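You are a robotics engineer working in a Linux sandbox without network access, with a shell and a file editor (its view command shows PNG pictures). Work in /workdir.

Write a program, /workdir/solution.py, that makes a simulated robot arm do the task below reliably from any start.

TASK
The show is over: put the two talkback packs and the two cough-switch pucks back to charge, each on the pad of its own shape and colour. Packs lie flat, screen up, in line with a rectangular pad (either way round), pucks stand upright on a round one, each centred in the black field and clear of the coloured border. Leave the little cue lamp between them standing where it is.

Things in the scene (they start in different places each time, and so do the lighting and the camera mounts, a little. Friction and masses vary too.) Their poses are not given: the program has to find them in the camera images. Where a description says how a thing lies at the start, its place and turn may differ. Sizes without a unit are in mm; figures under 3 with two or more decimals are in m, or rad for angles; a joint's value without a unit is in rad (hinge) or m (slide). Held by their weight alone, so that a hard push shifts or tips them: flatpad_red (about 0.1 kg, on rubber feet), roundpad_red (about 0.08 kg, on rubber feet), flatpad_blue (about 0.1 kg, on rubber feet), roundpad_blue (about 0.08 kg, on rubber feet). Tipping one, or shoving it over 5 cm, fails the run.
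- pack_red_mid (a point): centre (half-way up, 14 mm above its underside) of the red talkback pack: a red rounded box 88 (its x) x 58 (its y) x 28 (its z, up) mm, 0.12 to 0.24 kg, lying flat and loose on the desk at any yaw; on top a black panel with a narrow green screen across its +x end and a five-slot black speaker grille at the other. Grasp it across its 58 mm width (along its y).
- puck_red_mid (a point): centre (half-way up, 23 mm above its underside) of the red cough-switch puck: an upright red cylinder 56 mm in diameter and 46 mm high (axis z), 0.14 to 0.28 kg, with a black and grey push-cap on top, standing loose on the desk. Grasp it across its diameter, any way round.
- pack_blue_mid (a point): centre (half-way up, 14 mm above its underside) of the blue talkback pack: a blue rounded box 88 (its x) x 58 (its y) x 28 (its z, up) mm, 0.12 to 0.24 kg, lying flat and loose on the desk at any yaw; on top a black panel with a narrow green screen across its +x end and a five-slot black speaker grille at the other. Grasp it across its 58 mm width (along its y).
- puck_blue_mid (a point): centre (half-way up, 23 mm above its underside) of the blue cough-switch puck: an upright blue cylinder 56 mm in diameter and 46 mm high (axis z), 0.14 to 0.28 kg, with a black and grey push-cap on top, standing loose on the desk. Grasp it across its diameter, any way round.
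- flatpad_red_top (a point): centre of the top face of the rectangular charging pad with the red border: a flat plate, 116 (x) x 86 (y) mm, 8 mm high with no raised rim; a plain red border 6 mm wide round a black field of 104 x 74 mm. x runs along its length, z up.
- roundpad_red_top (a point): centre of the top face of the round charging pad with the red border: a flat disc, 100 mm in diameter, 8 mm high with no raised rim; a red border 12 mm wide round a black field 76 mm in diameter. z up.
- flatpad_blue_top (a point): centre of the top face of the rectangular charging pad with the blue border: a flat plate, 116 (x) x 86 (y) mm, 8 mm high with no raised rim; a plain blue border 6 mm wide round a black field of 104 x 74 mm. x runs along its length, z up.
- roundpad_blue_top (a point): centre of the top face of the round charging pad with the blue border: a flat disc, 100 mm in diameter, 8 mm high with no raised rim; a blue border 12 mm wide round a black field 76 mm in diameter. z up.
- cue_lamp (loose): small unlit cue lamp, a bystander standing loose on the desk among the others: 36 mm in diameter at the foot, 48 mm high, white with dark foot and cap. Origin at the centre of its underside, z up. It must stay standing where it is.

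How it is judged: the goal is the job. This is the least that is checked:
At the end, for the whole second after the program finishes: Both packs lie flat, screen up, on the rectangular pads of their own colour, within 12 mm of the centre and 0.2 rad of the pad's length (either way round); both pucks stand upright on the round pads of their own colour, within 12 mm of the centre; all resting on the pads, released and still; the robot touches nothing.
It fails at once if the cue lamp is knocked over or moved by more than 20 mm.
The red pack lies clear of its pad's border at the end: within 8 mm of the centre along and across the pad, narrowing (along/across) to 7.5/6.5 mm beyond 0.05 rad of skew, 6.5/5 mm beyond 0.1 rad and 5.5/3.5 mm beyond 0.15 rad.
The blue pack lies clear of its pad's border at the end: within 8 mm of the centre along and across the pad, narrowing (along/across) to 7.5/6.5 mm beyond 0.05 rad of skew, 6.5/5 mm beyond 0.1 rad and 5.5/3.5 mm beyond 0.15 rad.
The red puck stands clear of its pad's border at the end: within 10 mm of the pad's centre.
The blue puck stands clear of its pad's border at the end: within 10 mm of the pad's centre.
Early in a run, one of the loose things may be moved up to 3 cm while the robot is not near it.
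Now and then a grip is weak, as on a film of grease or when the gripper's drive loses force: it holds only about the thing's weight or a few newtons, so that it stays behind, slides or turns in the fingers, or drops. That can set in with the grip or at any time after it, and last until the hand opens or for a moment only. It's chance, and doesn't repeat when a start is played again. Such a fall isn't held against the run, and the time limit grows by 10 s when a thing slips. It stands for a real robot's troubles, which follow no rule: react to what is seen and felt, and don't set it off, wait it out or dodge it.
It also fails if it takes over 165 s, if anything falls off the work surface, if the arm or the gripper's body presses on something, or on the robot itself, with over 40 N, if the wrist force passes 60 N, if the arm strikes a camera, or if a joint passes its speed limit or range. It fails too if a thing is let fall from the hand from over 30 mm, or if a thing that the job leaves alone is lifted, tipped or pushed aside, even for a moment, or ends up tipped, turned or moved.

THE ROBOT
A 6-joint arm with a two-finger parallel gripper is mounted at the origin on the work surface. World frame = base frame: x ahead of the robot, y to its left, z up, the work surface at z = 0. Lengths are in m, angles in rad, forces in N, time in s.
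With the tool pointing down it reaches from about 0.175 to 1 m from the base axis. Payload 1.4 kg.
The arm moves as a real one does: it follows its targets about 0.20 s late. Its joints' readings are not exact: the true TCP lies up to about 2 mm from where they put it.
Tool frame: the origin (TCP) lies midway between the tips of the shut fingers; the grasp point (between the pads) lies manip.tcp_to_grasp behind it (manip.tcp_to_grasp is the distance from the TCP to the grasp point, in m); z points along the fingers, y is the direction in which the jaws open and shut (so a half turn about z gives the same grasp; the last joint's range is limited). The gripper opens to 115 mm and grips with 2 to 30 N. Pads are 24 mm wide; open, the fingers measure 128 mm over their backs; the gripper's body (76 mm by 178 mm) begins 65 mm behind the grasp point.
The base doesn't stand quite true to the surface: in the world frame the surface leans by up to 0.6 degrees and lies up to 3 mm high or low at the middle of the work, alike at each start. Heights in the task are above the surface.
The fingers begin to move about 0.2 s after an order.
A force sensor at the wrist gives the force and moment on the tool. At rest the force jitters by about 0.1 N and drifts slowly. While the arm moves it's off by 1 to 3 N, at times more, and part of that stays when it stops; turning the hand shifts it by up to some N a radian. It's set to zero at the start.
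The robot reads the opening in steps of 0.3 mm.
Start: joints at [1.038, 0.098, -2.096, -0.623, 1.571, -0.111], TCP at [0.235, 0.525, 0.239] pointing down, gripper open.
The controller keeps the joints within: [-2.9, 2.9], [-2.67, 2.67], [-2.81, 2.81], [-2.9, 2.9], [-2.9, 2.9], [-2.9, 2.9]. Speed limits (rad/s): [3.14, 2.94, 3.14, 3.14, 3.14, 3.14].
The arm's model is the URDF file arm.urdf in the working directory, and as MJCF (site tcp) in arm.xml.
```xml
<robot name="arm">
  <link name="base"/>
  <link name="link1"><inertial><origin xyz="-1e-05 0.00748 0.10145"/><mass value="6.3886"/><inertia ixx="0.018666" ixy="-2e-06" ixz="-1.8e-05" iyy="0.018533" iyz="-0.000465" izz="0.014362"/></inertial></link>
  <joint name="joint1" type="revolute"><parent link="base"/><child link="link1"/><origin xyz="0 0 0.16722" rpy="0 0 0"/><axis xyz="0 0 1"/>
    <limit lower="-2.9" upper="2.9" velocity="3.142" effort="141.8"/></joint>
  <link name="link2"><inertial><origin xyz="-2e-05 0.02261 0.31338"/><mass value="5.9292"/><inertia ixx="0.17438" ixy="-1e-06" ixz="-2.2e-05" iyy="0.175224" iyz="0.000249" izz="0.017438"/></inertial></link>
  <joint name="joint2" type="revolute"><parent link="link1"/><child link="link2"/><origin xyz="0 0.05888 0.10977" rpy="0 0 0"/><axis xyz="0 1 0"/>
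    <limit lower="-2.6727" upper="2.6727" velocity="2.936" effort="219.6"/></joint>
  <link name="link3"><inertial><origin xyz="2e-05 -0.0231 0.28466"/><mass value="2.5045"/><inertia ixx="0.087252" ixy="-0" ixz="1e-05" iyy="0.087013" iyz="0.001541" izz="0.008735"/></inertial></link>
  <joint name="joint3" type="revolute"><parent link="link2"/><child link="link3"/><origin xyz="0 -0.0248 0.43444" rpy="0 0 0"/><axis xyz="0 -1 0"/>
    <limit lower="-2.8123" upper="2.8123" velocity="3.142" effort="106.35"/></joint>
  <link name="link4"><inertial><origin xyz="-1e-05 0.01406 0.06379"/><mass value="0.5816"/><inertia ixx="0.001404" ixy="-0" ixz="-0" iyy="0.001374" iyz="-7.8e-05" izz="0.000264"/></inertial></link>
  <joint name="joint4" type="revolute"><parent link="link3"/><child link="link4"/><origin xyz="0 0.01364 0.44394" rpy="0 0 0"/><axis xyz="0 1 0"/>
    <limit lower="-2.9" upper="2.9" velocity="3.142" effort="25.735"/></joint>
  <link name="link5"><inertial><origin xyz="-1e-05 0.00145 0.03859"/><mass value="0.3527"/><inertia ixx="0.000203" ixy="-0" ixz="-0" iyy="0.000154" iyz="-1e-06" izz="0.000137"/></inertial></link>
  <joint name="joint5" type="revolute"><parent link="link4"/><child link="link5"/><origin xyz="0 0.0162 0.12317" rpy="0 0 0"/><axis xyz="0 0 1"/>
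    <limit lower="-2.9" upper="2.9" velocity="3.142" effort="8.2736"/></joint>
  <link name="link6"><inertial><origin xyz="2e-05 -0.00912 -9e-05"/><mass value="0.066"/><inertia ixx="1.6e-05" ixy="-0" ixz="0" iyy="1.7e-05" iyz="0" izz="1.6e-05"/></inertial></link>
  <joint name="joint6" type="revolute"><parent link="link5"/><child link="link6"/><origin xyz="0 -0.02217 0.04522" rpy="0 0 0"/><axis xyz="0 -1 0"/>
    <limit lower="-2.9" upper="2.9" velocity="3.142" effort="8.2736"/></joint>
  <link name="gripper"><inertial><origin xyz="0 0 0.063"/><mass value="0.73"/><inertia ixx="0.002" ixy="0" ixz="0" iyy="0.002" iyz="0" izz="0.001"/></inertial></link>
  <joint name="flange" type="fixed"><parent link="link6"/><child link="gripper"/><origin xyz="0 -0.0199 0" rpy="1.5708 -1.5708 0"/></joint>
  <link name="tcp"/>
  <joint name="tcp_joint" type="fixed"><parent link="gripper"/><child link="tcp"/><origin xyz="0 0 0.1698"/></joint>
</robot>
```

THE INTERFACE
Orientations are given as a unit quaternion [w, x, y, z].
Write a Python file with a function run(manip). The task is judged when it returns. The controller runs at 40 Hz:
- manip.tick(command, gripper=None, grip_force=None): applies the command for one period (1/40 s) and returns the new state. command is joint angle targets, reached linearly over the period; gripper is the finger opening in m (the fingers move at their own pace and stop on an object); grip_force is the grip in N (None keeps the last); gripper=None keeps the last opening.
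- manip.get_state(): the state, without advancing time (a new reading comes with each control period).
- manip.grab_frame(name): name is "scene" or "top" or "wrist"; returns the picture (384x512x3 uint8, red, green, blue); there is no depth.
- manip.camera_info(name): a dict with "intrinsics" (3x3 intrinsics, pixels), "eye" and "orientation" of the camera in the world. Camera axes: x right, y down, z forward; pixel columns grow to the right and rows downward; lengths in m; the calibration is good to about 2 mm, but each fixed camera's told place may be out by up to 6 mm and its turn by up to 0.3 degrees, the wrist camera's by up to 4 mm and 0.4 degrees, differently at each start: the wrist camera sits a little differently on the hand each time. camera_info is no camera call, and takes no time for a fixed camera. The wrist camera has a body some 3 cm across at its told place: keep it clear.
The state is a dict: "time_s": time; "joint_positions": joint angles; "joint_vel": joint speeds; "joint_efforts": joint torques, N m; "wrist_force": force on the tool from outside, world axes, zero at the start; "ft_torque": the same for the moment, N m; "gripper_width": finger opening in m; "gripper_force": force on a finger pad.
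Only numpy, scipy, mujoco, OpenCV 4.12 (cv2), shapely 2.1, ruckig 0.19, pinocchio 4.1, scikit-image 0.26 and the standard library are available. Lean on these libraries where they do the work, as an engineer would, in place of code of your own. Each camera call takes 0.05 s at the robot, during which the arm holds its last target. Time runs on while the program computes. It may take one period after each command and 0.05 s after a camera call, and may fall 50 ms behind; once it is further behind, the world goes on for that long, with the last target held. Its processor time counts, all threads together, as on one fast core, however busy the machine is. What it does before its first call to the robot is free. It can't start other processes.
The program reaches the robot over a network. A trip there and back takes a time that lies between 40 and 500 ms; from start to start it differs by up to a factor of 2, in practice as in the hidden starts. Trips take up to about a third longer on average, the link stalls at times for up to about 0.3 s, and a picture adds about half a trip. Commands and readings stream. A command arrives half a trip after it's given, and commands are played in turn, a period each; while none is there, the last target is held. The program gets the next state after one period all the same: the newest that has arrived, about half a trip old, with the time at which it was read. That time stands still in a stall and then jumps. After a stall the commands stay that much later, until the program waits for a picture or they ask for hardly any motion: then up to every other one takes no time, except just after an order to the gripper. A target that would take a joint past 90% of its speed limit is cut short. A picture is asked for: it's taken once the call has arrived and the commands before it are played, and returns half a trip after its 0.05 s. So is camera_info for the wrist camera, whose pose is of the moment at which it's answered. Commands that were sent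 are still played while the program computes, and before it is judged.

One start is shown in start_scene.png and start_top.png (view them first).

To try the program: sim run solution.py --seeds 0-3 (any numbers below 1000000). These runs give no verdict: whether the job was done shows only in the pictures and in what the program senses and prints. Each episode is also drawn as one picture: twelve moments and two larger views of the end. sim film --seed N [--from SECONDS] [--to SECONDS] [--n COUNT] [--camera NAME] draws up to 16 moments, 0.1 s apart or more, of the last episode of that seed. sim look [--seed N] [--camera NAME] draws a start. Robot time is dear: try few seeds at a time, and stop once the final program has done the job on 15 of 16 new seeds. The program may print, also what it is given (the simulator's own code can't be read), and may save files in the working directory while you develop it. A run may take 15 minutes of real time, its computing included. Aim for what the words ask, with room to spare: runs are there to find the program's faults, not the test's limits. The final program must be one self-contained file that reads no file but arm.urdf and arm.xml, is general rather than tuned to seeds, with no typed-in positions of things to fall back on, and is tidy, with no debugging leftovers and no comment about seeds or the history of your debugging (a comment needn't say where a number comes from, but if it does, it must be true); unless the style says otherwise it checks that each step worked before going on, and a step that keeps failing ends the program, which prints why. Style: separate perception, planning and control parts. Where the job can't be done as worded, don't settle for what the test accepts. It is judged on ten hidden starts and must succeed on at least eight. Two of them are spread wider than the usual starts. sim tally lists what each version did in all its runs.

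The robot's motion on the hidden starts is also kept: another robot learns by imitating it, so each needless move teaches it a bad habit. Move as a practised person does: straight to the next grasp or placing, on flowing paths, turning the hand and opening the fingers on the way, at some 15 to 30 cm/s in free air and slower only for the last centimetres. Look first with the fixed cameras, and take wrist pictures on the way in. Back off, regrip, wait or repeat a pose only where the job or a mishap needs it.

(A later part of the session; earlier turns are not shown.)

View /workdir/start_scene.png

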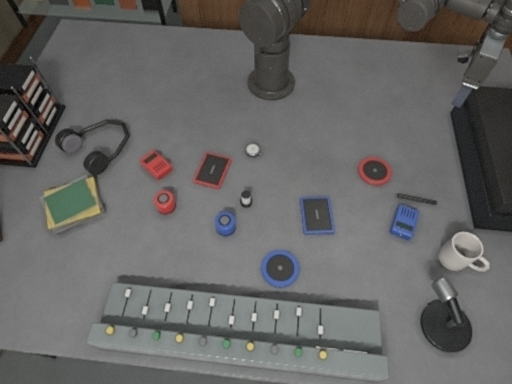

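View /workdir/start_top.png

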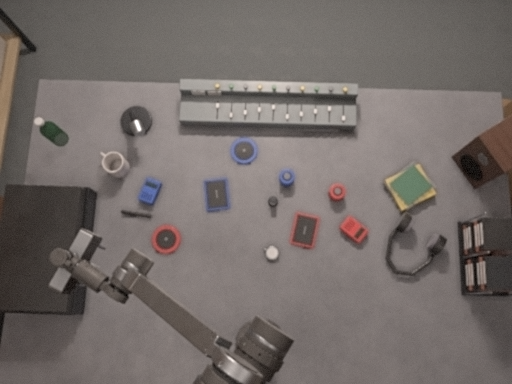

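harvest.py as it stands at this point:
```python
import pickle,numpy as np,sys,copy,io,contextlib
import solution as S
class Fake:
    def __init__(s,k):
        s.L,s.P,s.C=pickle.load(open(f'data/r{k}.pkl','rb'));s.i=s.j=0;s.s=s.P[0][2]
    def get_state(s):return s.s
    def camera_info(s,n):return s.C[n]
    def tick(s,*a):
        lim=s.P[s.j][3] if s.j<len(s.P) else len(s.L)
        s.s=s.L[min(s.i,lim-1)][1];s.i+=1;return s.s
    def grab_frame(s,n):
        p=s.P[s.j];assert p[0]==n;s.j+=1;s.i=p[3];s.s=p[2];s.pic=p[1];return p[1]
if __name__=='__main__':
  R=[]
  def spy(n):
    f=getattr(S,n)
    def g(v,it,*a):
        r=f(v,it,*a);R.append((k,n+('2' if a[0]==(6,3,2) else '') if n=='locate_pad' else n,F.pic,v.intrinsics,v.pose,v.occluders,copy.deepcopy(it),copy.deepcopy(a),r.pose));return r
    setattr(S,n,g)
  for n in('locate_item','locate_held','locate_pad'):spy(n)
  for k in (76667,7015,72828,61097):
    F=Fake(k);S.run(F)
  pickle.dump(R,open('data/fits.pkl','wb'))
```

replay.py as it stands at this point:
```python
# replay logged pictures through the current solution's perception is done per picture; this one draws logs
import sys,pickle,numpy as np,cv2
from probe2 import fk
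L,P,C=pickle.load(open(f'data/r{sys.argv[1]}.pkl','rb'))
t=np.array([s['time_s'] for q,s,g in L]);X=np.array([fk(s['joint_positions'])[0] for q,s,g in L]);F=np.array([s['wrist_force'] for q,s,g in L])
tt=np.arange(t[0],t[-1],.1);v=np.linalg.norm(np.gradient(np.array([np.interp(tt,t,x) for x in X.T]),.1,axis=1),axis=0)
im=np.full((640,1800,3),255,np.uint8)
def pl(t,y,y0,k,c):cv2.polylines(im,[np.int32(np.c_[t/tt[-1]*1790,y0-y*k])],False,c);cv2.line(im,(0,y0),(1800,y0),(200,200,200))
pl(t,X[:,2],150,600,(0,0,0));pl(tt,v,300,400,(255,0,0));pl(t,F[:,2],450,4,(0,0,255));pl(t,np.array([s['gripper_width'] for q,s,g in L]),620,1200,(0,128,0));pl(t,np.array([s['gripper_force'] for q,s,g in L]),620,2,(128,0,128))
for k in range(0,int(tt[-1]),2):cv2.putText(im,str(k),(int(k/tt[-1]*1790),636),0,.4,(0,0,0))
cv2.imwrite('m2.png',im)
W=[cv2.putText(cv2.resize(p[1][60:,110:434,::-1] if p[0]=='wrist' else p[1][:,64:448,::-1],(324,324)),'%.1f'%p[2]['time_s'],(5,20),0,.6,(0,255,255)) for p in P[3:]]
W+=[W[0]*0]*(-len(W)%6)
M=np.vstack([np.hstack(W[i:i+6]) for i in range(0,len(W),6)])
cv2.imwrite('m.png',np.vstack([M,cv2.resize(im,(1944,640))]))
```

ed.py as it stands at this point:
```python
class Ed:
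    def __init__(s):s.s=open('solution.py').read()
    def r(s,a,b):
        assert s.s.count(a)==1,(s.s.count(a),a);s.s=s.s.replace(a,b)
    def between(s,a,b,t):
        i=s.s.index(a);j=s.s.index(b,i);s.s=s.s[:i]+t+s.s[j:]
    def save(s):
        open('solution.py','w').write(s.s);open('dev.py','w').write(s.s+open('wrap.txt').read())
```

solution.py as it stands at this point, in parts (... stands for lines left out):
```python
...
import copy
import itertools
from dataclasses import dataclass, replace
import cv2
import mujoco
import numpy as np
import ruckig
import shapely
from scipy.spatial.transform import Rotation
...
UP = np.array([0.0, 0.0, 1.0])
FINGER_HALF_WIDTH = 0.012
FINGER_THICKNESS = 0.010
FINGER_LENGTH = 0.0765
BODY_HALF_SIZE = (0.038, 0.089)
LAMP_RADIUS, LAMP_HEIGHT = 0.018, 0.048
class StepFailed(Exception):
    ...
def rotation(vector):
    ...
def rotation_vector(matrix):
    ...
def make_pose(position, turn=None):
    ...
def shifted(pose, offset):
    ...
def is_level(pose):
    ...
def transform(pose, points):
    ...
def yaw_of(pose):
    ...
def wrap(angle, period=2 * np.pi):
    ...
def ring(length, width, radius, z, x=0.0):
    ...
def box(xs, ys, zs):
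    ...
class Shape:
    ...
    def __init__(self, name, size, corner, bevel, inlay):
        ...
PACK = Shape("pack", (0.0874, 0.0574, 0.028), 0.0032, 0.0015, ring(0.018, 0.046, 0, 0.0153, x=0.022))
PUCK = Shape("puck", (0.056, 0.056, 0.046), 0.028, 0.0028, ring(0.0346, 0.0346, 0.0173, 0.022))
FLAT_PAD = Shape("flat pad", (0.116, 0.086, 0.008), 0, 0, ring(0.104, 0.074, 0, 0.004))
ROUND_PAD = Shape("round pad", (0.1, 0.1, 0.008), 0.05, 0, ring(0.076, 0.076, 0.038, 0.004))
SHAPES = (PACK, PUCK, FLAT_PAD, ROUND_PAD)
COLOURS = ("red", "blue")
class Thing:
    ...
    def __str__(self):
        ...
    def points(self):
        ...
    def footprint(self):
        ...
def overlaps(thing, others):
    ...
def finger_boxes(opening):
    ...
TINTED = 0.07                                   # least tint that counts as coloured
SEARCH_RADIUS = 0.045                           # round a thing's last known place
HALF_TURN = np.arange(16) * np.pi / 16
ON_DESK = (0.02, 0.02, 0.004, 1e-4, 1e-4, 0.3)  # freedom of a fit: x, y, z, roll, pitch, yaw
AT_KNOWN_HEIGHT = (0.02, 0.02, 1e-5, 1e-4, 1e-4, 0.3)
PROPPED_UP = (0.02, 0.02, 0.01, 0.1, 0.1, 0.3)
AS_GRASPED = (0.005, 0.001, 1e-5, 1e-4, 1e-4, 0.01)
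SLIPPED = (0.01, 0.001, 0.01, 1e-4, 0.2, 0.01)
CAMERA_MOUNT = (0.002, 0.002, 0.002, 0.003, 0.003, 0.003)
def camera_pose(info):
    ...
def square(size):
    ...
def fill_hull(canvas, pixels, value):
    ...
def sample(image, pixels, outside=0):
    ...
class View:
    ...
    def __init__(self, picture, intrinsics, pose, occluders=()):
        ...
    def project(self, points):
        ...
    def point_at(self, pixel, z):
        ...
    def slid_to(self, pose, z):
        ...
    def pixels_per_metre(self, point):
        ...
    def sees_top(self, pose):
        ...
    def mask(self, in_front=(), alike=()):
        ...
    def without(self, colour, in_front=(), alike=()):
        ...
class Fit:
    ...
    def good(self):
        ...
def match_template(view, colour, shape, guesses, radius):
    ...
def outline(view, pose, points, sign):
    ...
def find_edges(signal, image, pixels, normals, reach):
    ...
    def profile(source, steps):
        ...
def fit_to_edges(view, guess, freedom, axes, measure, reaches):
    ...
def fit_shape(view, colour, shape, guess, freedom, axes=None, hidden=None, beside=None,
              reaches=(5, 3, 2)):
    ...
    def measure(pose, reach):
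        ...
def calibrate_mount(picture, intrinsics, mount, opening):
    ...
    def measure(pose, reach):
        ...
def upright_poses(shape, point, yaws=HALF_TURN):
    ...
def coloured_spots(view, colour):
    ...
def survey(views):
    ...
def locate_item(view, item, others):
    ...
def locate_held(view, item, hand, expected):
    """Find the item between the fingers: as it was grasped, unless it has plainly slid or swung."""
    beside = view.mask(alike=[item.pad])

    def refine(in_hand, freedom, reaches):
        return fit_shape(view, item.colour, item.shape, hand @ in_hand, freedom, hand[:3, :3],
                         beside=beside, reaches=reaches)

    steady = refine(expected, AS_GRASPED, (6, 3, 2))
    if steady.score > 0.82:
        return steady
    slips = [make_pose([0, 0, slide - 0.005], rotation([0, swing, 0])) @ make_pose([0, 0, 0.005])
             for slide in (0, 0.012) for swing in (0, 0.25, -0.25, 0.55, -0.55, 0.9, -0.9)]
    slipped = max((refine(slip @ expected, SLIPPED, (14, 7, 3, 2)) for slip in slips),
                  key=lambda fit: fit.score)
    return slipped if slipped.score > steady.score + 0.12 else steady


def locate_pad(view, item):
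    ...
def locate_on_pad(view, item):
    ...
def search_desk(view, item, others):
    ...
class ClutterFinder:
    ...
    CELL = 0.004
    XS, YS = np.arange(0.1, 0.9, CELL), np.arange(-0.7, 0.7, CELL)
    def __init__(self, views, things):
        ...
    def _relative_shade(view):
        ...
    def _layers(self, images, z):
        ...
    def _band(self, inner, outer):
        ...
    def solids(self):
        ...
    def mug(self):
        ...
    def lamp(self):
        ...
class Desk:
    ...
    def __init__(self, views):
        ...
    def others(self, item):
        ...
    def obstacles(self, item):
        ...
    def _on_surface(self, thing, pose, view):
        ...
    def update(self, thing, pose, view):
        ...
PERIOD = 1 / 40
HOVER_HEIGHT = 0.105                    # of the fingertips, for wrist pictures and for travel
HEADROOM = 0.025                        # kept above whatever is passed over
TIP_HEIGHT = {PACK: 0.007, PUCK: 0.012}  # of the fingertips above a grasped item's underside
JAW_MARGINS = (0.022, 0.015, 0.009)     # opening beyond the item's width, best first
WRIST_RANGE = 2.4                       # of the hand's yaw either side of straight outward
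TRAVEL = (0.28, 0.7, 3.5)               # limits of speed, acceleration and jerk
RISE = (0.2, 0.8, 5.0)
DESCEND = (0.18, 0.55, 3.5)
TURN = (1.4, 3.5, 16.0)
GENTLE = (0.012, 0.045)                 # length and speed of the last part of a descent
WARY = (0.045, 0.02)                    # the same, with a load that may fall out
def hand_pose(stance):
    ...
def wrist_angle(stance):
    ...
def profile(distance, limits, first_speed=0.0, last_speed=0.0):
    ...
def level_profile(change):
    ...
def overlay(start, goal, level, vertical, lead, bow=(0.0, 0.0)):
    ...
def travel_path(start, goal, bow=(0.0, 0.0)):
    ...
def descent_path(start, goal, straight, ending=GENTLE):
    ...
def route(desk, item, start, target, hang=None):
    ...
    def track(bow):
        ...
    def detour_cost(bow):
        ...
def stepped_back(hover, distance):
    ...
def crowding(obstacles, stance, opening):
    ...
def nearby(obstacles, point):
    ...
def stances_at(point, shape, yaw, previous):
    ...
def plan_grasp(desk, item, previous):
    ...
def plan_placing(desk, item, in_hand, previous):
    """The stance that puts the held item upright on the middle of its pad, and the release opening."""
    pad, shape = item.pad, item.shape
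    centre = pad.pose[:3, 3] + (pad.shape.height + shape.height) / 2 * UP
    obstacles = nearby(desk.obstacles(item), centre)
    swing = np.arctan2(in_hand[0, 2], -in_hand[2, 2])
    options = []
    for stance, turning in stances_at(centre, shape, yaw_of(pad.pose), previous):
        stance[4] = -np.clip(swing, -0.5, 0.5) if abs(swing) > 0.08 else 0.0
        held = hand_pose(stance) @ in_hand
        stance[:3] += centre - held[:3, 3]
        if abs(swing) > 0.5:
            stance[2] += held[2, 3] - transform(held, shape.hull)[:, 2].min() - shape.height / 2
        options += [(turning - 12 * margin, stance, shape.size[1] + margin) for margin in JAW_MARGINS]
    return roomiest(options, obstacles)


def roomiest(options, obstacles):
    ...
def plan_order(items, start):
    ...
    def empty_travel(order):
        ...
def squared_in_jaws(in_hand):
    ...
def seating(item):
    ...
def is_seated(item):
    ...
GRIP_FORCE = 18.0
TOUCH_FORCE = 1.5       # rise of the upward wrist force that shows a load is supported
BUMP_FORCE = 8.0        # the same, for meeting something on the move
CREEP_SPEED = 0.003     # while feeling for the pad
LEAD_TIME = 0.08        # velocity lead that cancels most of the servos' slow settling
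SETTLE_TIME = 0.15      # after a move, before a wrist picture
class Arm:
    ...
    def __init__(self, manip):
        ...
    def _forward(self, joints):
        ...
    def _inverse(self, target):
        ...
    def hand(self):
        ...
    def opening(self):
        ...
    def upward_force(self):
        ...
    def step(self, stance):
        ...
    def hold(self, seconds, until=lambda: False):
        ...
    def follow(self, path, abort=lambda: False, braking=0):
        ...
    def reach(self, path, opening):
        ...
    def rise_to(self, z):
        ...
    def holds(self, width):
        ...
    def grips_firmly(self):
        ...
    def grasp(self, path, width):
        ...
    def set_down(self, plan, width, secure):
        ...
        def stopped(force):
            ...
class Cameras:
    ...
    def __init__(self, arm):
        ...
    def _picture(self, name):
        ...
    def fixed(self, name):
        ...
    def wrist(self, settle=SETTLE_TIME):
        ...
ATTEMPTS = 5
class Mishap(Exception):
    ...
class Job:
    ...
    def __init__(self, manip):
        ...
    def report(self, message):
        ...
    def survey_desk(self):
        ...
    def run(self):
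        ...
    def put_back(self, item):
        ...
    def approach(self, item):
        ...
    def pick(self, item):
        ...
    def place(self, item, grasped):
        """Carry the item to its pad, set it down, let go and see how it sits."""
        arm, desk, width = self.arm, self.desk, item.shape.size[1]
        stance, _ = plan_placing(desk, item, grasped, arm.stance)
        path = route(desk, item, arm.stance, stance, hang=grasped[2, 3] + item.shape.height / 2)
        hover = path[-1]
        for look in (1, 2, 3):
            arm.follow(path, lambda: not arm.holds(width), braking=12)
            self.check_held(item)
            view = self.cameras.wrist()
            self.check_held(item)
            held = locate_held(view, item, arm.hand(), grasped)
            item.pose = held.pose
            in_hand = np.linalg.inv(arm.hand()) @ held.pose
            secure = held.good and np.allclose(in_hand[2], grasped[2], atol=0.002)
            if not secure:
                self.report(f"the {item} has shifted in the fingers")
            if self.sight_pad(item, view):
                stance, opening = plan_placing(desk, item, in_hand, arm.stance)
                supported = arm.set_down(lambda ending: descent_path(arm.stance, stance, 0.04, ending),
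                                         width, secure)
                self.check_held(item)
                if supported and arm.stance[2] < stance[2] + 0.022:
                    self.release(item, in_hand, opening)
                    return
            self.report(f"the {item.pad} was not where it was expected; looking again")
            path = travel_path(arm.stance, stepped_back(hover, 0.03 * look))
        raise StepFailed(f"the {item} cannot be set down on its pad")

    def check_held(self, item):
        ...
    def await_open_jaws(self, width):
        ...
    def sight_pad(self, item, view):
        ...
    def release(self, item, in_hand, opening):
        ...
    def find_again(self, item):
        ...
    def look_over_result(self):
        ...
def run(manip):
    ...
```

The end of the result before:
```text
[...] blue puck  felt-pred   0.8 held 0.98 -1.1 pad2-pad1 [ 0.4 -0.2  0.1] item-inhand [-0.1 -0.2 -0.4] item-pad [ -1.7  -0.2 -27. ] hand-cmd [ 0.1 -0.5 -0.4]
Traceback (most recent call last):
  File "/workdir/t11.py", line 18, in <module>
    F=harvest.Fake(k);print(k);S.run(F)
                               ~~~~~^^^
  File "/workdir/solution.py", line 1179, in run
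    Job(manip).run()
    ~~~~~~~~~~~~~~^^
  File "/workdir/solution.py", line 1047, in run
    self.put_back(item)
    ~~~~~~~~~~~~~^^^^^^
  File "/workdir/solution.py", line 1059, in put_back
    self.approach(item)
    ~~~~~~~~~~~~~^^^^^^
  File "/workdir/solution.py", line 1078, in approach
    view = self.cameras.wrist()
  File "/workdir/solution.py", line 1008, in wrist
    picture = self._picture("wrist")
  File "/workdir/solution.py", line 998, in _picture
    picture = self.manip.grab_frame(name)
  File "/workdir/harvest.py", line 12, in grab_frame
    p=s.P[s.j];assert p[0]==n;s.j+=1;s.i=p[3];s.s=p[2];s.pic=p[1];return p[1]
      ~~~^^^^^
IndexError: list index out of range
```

```bash
cd /workdir; python - <<'E' 2>&1 | grep -v '^  File\|^    [a-z~]'
import harvest,dev
for k in (61097,72828):dev._run(harvest.Fake(k))
E
python replay.py 72828; wc solution.py
```

View /workdir/m.png

```text
  6.7 s  the red pack slipped from the fingers
 14.3 s  the red pack has shifted in the fingers
 17.2 s  red pack seated, 4.8 mm off centre, skew 0.000 rad
       locate_held [599.3 -96.6 115.6] tilt 0.00 score 0.83 150
 26.0 s  blue puck seated, 1.0 mm off centre, skew 0.000 rad
 34.9 s  blue pack seated, 3.2 mm off centre, skew 0.001 rad
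       locate_held [299.7 337.  115.6] tilt 0.00 score 0.85 153
 43.8 s  red puck seated, 1.2 mm off centre, skew 0.000 rad
 45.0 s  all four items are on their pads
 11.8 s  red pack seated, 1.1 mm off centre, skew 0.000 rad
       locate_held [ 421.2 -269.9  112. ] tilt 0.00 score 0.85 162
 21.2 s  blue pack seated, 1.3 mm off centre, skew 0.002 rad
 31.5 s  blue puck seated, 1.8 mm off centre, skew 0.000 rad
       locate_held [ 430.5 -110.7  118. ] tilt 0.05 score 0.99 172
 37.8 s  the red puck has shifted in the fingers
 39.4 s  the red round pad was not where it was expected; looking again
 40.1 s  the red puck slipped from the fingers
Traceback (most recent call last):
IndexError: list index out of range
 1181  6050 53465 solution.py
```

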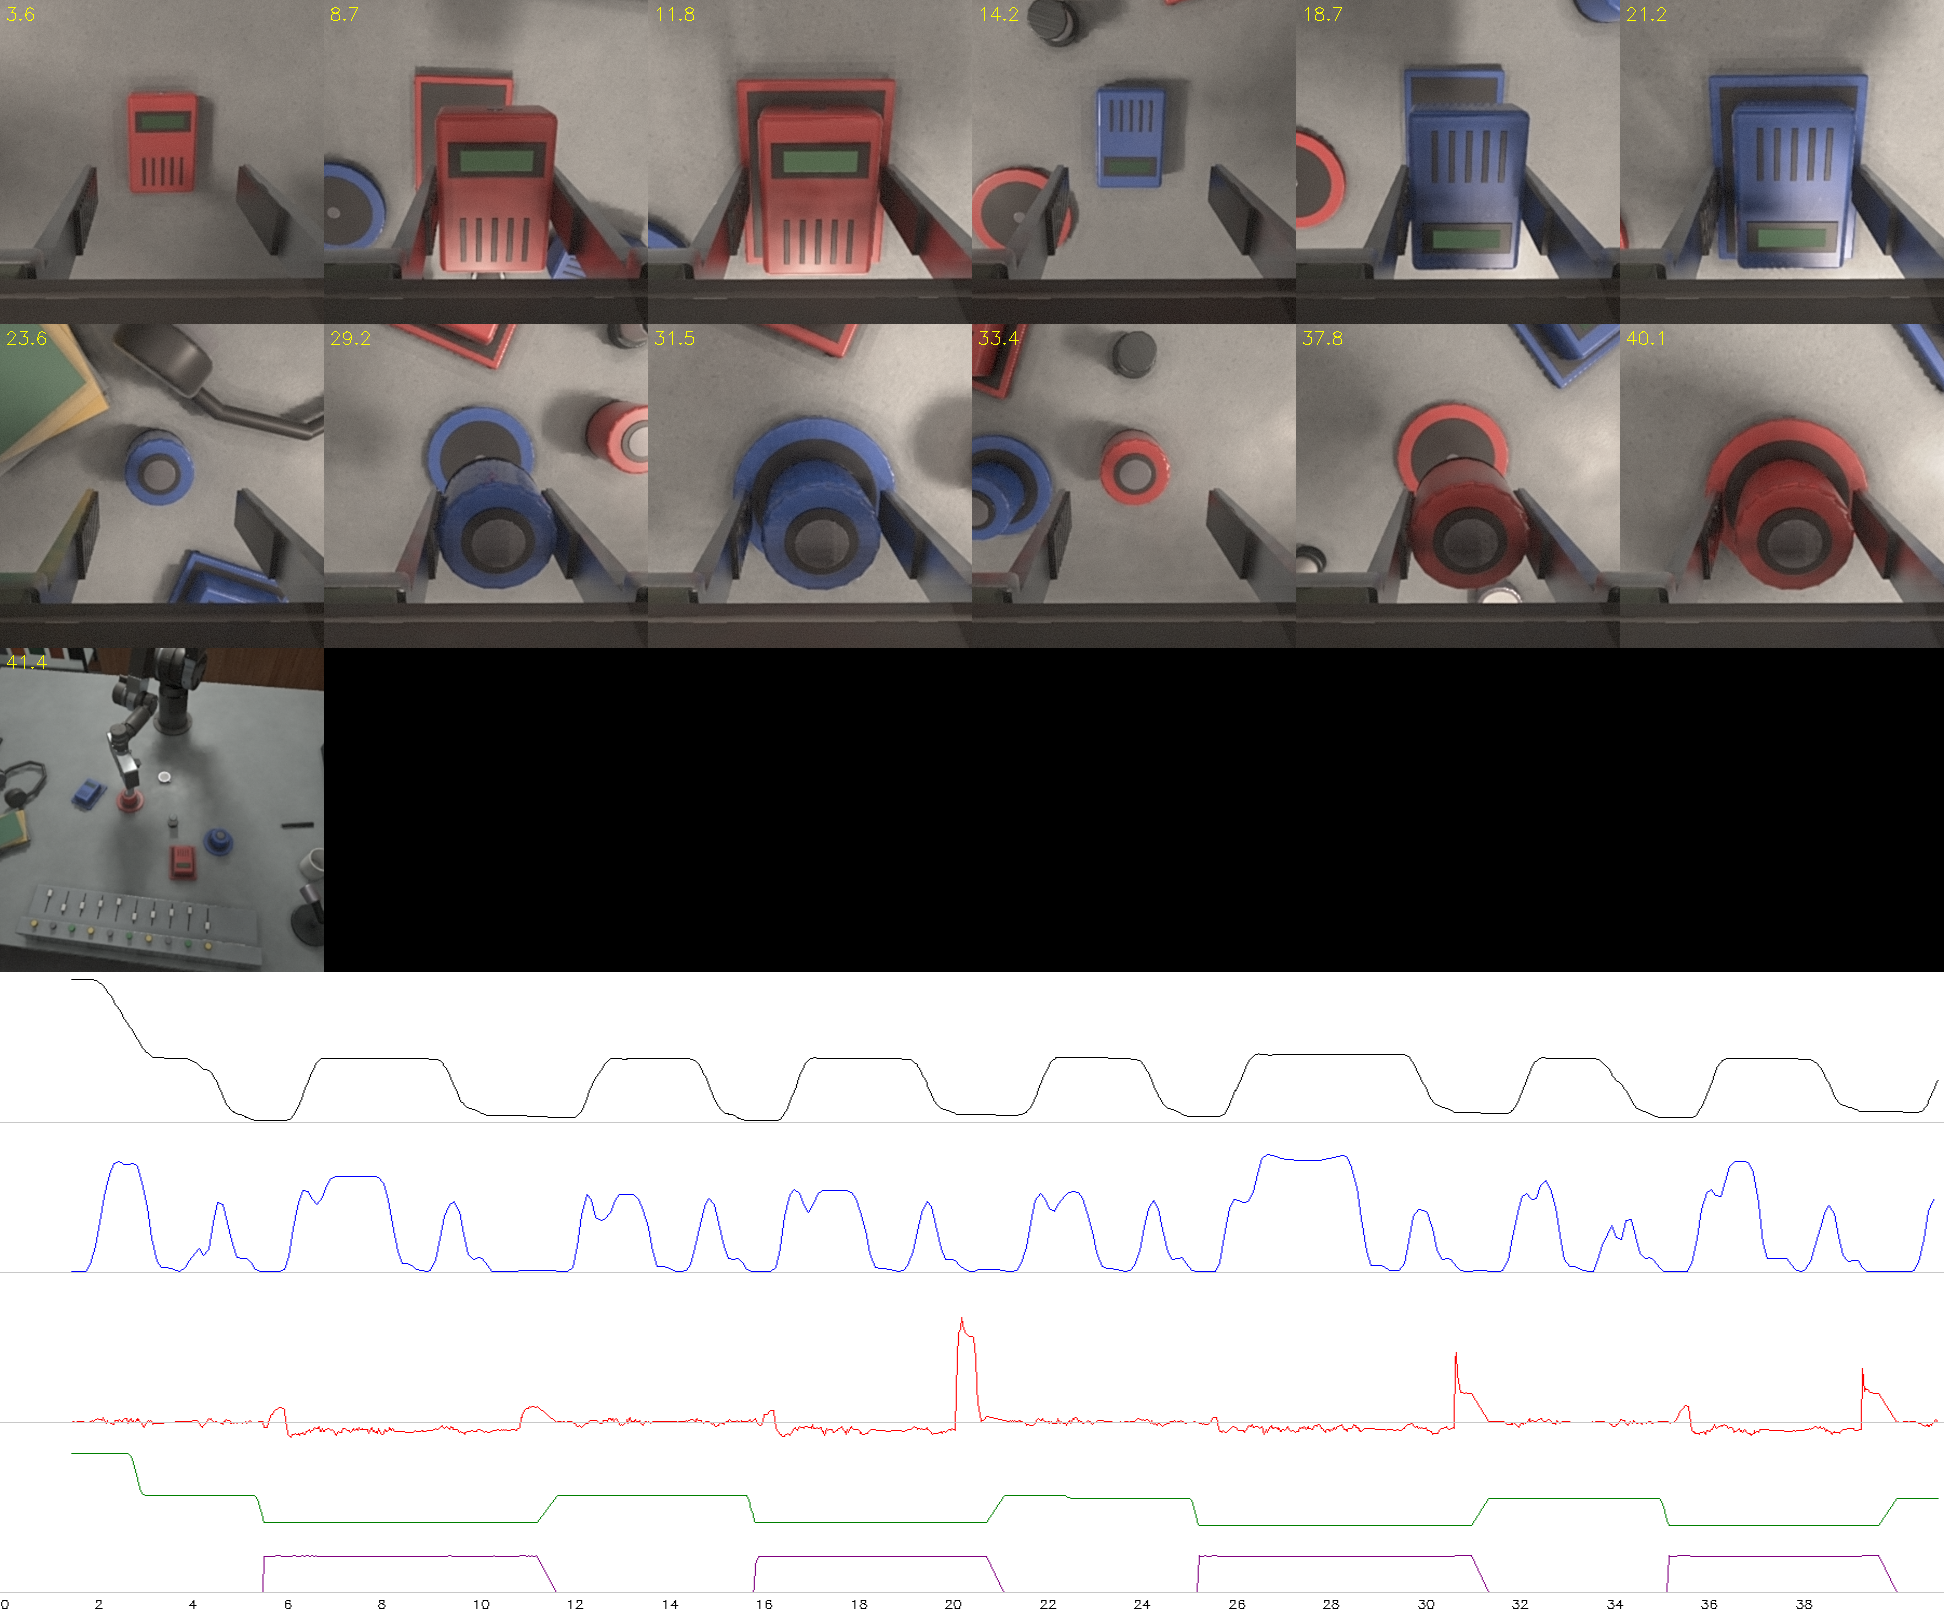

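```bash
cd /workdir; python - <<'E'
from ed import Ed
e=Ed()
e.r("""    return slipped if slipped.score > steady.score + 0.12 else steady
""","""    if slipped.score > steady.score + 0.1 and has_slipped(np.linalg.inv(hand) @ slipped.pose, expected):
        return slipped
    return replace(slipped, pose=steady.pose)


def has_slipped(in_hand, grasped):
    return in_hand[2, 3] - grasped[2, 3] > 0.003 or abs(swing_of(in_hand) - swing_of(grasped)) > 0.1
""")
e.r("def wrap(",'''def swing_of(in_hand):
    """Tilt of a held item about the jaw axis."""
    return np.arctan2(in_hand[0, 2], -in_hand[2, 2])


def wrap(''')
e.r("    swing = np.arctan2(in_hand[0, 2], -in_hand[2, 2])","    swing = swing_of(in_hand)")
e.r("np.allclose(in_hand[2], grasped[2], atol=0.002)","not has_slipped(in_hand, grasped)")
e.save()
from solution import *
ih=make_pose([0,0,0],rotation([0,.3,0])@rotation([np.pi,0,0]));print((hand_pose(np.array([0,0,0,1.,-swing_of(ih)]))@ih)[:3,2])
E
sim run dev.py --seeds 6-13 | grep -v -e drawn -e printed
```

```text
[-9.39614943e-17  7.20046067e-17  1.00000000e+00]
seed 6: ran (41.97 s, 0.66 s of it while the program computed)
  peaks (forces smoothed over 0.04 s; joint_speed as a share of its limit): {'wrist_N': 11.64, 'joint_speed': 0.55}
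     11.2 s  red pack seated, 1.8 mm off centre, skew 0.001 rad
     20.9 s  blue puck seated, 0.8 mm off centre, skew 0.000 rad
           locate_held [437.5  13.9 112.3] tilt 0.00 score 0.86 167
     29.4 s  blue pack seated, 1.4 mm off centre, skew 0.017 rad
     39.3 s  red puck seated, 0.7 mm off centre, skew 0.000 rad
     40.5 s  all four items are on their pads
    log 32898
seed 7: ran (42.38 s, 0.38 s of it while the program computed)
  peaks (forces smoothed over 0.04 s; joint_speed as a share of its limit): {'wrist_N': 20.16, 'joint_speed': 0.46}
     12.5 s  blue puck seated, 1.4 mm off centre, skew 0.000 rad
     21.5 s  red puck seated, 0.4 mm off centre, skew 0.000 rad
     30.6 s  blue pack seated, 2.4 mm off centre, skew 0.006 rad
     39.5 s  red pack seated, 1.3 mm off centre, skew 0.005 rad
     40.9 s  all four items are on their pads
    log 29131
seed 8: ran (49.52 s, 0.49 s of it while the program computed)
  peaks (forces smoothed over 0.04 s; joint_speed as a share of its limit): {'wrist_N': 11.85, 'joint_speed': 0.43}
           locate_held [498.7 358.  116. ] tilt 0.00 score 0.84 150
     11.3 s  blue puck seated, 0.9 mm off centre, skew 0.000 rad
     21.6 s  red puck seated, 1.0 mm off centre, skew 0.000 rad
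     32.2 s  red pack seated, 2.5 mm off centre, skew 0.002 rad
     37.3 s  the blue pack slipped from the fingers
     46.4 s  blue pack seated, 1.3 mm off centre, skew 0.008 rad
     48.0 s  all four items are on their pads
    log 81363
seed 9: ran (46.63 s, 0.6 s of it while the program computed)
  peaks (forces smoothed over 0.04 s; joint_speed as a share of its limit): {'wrist_N': 13.41, 'joint_speed': 0.5}
           locate_pad [ 355.6 -362.7    2.1] tilt 0.00 score 0.88 116
     13.1 s  red puck seated, 1.6 mm off centre, skew 0.000 rad
     23.7 s  blue pack seated, 2.8 mm off centre, skew 0.011 rad
           locate_held [703.7 141.4 116.4] tilt 0.00 score 0.86 154
           locate_pad [703.8 145.3  -1.9] tilt 0.00 score 0.88 116
           locate_on_pad [705.6 146.7  25.7] tilt 0.00 score 0.80 168
     33.6 s  blue puck seated, 2.1 mm off centre, skew 0.000 rad
           locate_pad [ 4.699e+02  3.990e+02 -2.000e-01] tilt 0.00 score 0.88 93
     43.7 s  red pack seated, 1.2 mm off centre, skew 0.005 rad
     45.1 s  all four items are on their pads
    log 65998
seed 10: ran (44.19 s, 0.49 s of it while the program computed)
  peaks (forces smoothed over 0.04 s; joint_speed as a share of its limit): {'wrist_N': 14.98, 'joint_speed': 0.35}
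           locate_held [ 609.2 -230.8  115.4] tilt 0.00 score 0.88 154
     12.3 s  blue puck seated, 0.1 mm off centre, skew 0.000 rad
     21.9 s  red puck seated, 1.6 mm off centre, skew 0.000 rad
     31.4 s  blue pack seated, 2.5 mm off centre, skew 0.003 rad
           locate_pad [368.5 278.3   0.6] tilt 0.00 score 0.85 79
     41.3 s  red pack seated, 1.4 mm off centre, skew 0.002 rad
     42.6 s  all four items are on their pads
    log 30721
seed 11: ran (43.02 s, 0.47 s of it while the program computed)
  peaks (forces smoothed over 0.04 s; joint_speed as a share of its limit): {'wrist_N': 12.66, 'joint_speed': 0.42}
     10.8 s  red pack seated, 2.6 mm off centre, skew 0.001 rad
           locate_held [ 485.8 -313.6  115.8] tilt 0.00 score 0.83 145
     21.1 s  red puck seated, 1.0 mm off centre, skew 0.000 rad
     30.6 s  blue pack seated, 1.8 mm off centre, skew 0.009 rad
           locate_on_pad [ 337.5 -360.3   29.3] tilt 0.00 score 0.82 171
     40.2 s  blue puck seated, 0.7 mm off centre, skew 0.000 rad
     41.5 s  all four items are on their pads
    log 32289
seed 12: ran (43.49 s, 0.36 s of it while the program computed)
  peaks (forces smoothed over 0.04 s; joint_speed as a share of its limit): {'wrist_N': 20.79, 'joint_speed': 0.36}
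     11.8 s  red pack seated, 1.1 mm off centre, skew 0.002 rad
     21.5 s  red puck seated, 2.1 mm off centre, skew 0.000 rad
     30.7 s  blue pack seated, 2.1 mm off centre, skew 0.003 rad
     40.8 s  blue puck seated, 0.7 mm off centre, skew 0.000 rad
     42.0 s  all four items are on their pads
    log 57563
seed 13: ran (46.77 s, 0.44 s of it while the program computed)
  peaks (forces smoothed over 0.04 s; joint_speed as a share of its limit): {'wrist_N': 17.06, 'joint_speed': 0.54}
      7.0 s  the red puck slipped from the fingers
     15.7 s  red puck seated, 0.0 mm off centre, skew 0.000 rad
     25.2 s  blue pack seated, 2.1 mm off centre, skew 0.000 rad
     34.6 s  red pack seated, 3.1 mm off centre, skew 0.003 rad
           locate_held [ 531.1 -278.9  116. ] tilt 0.00 score 0.85 153
     44.0 s  blue puck seated, 1.1 mm off centre, skew 0.000 rad
     45.3 s  all four items are on their pads
    log 5319
8 run
```

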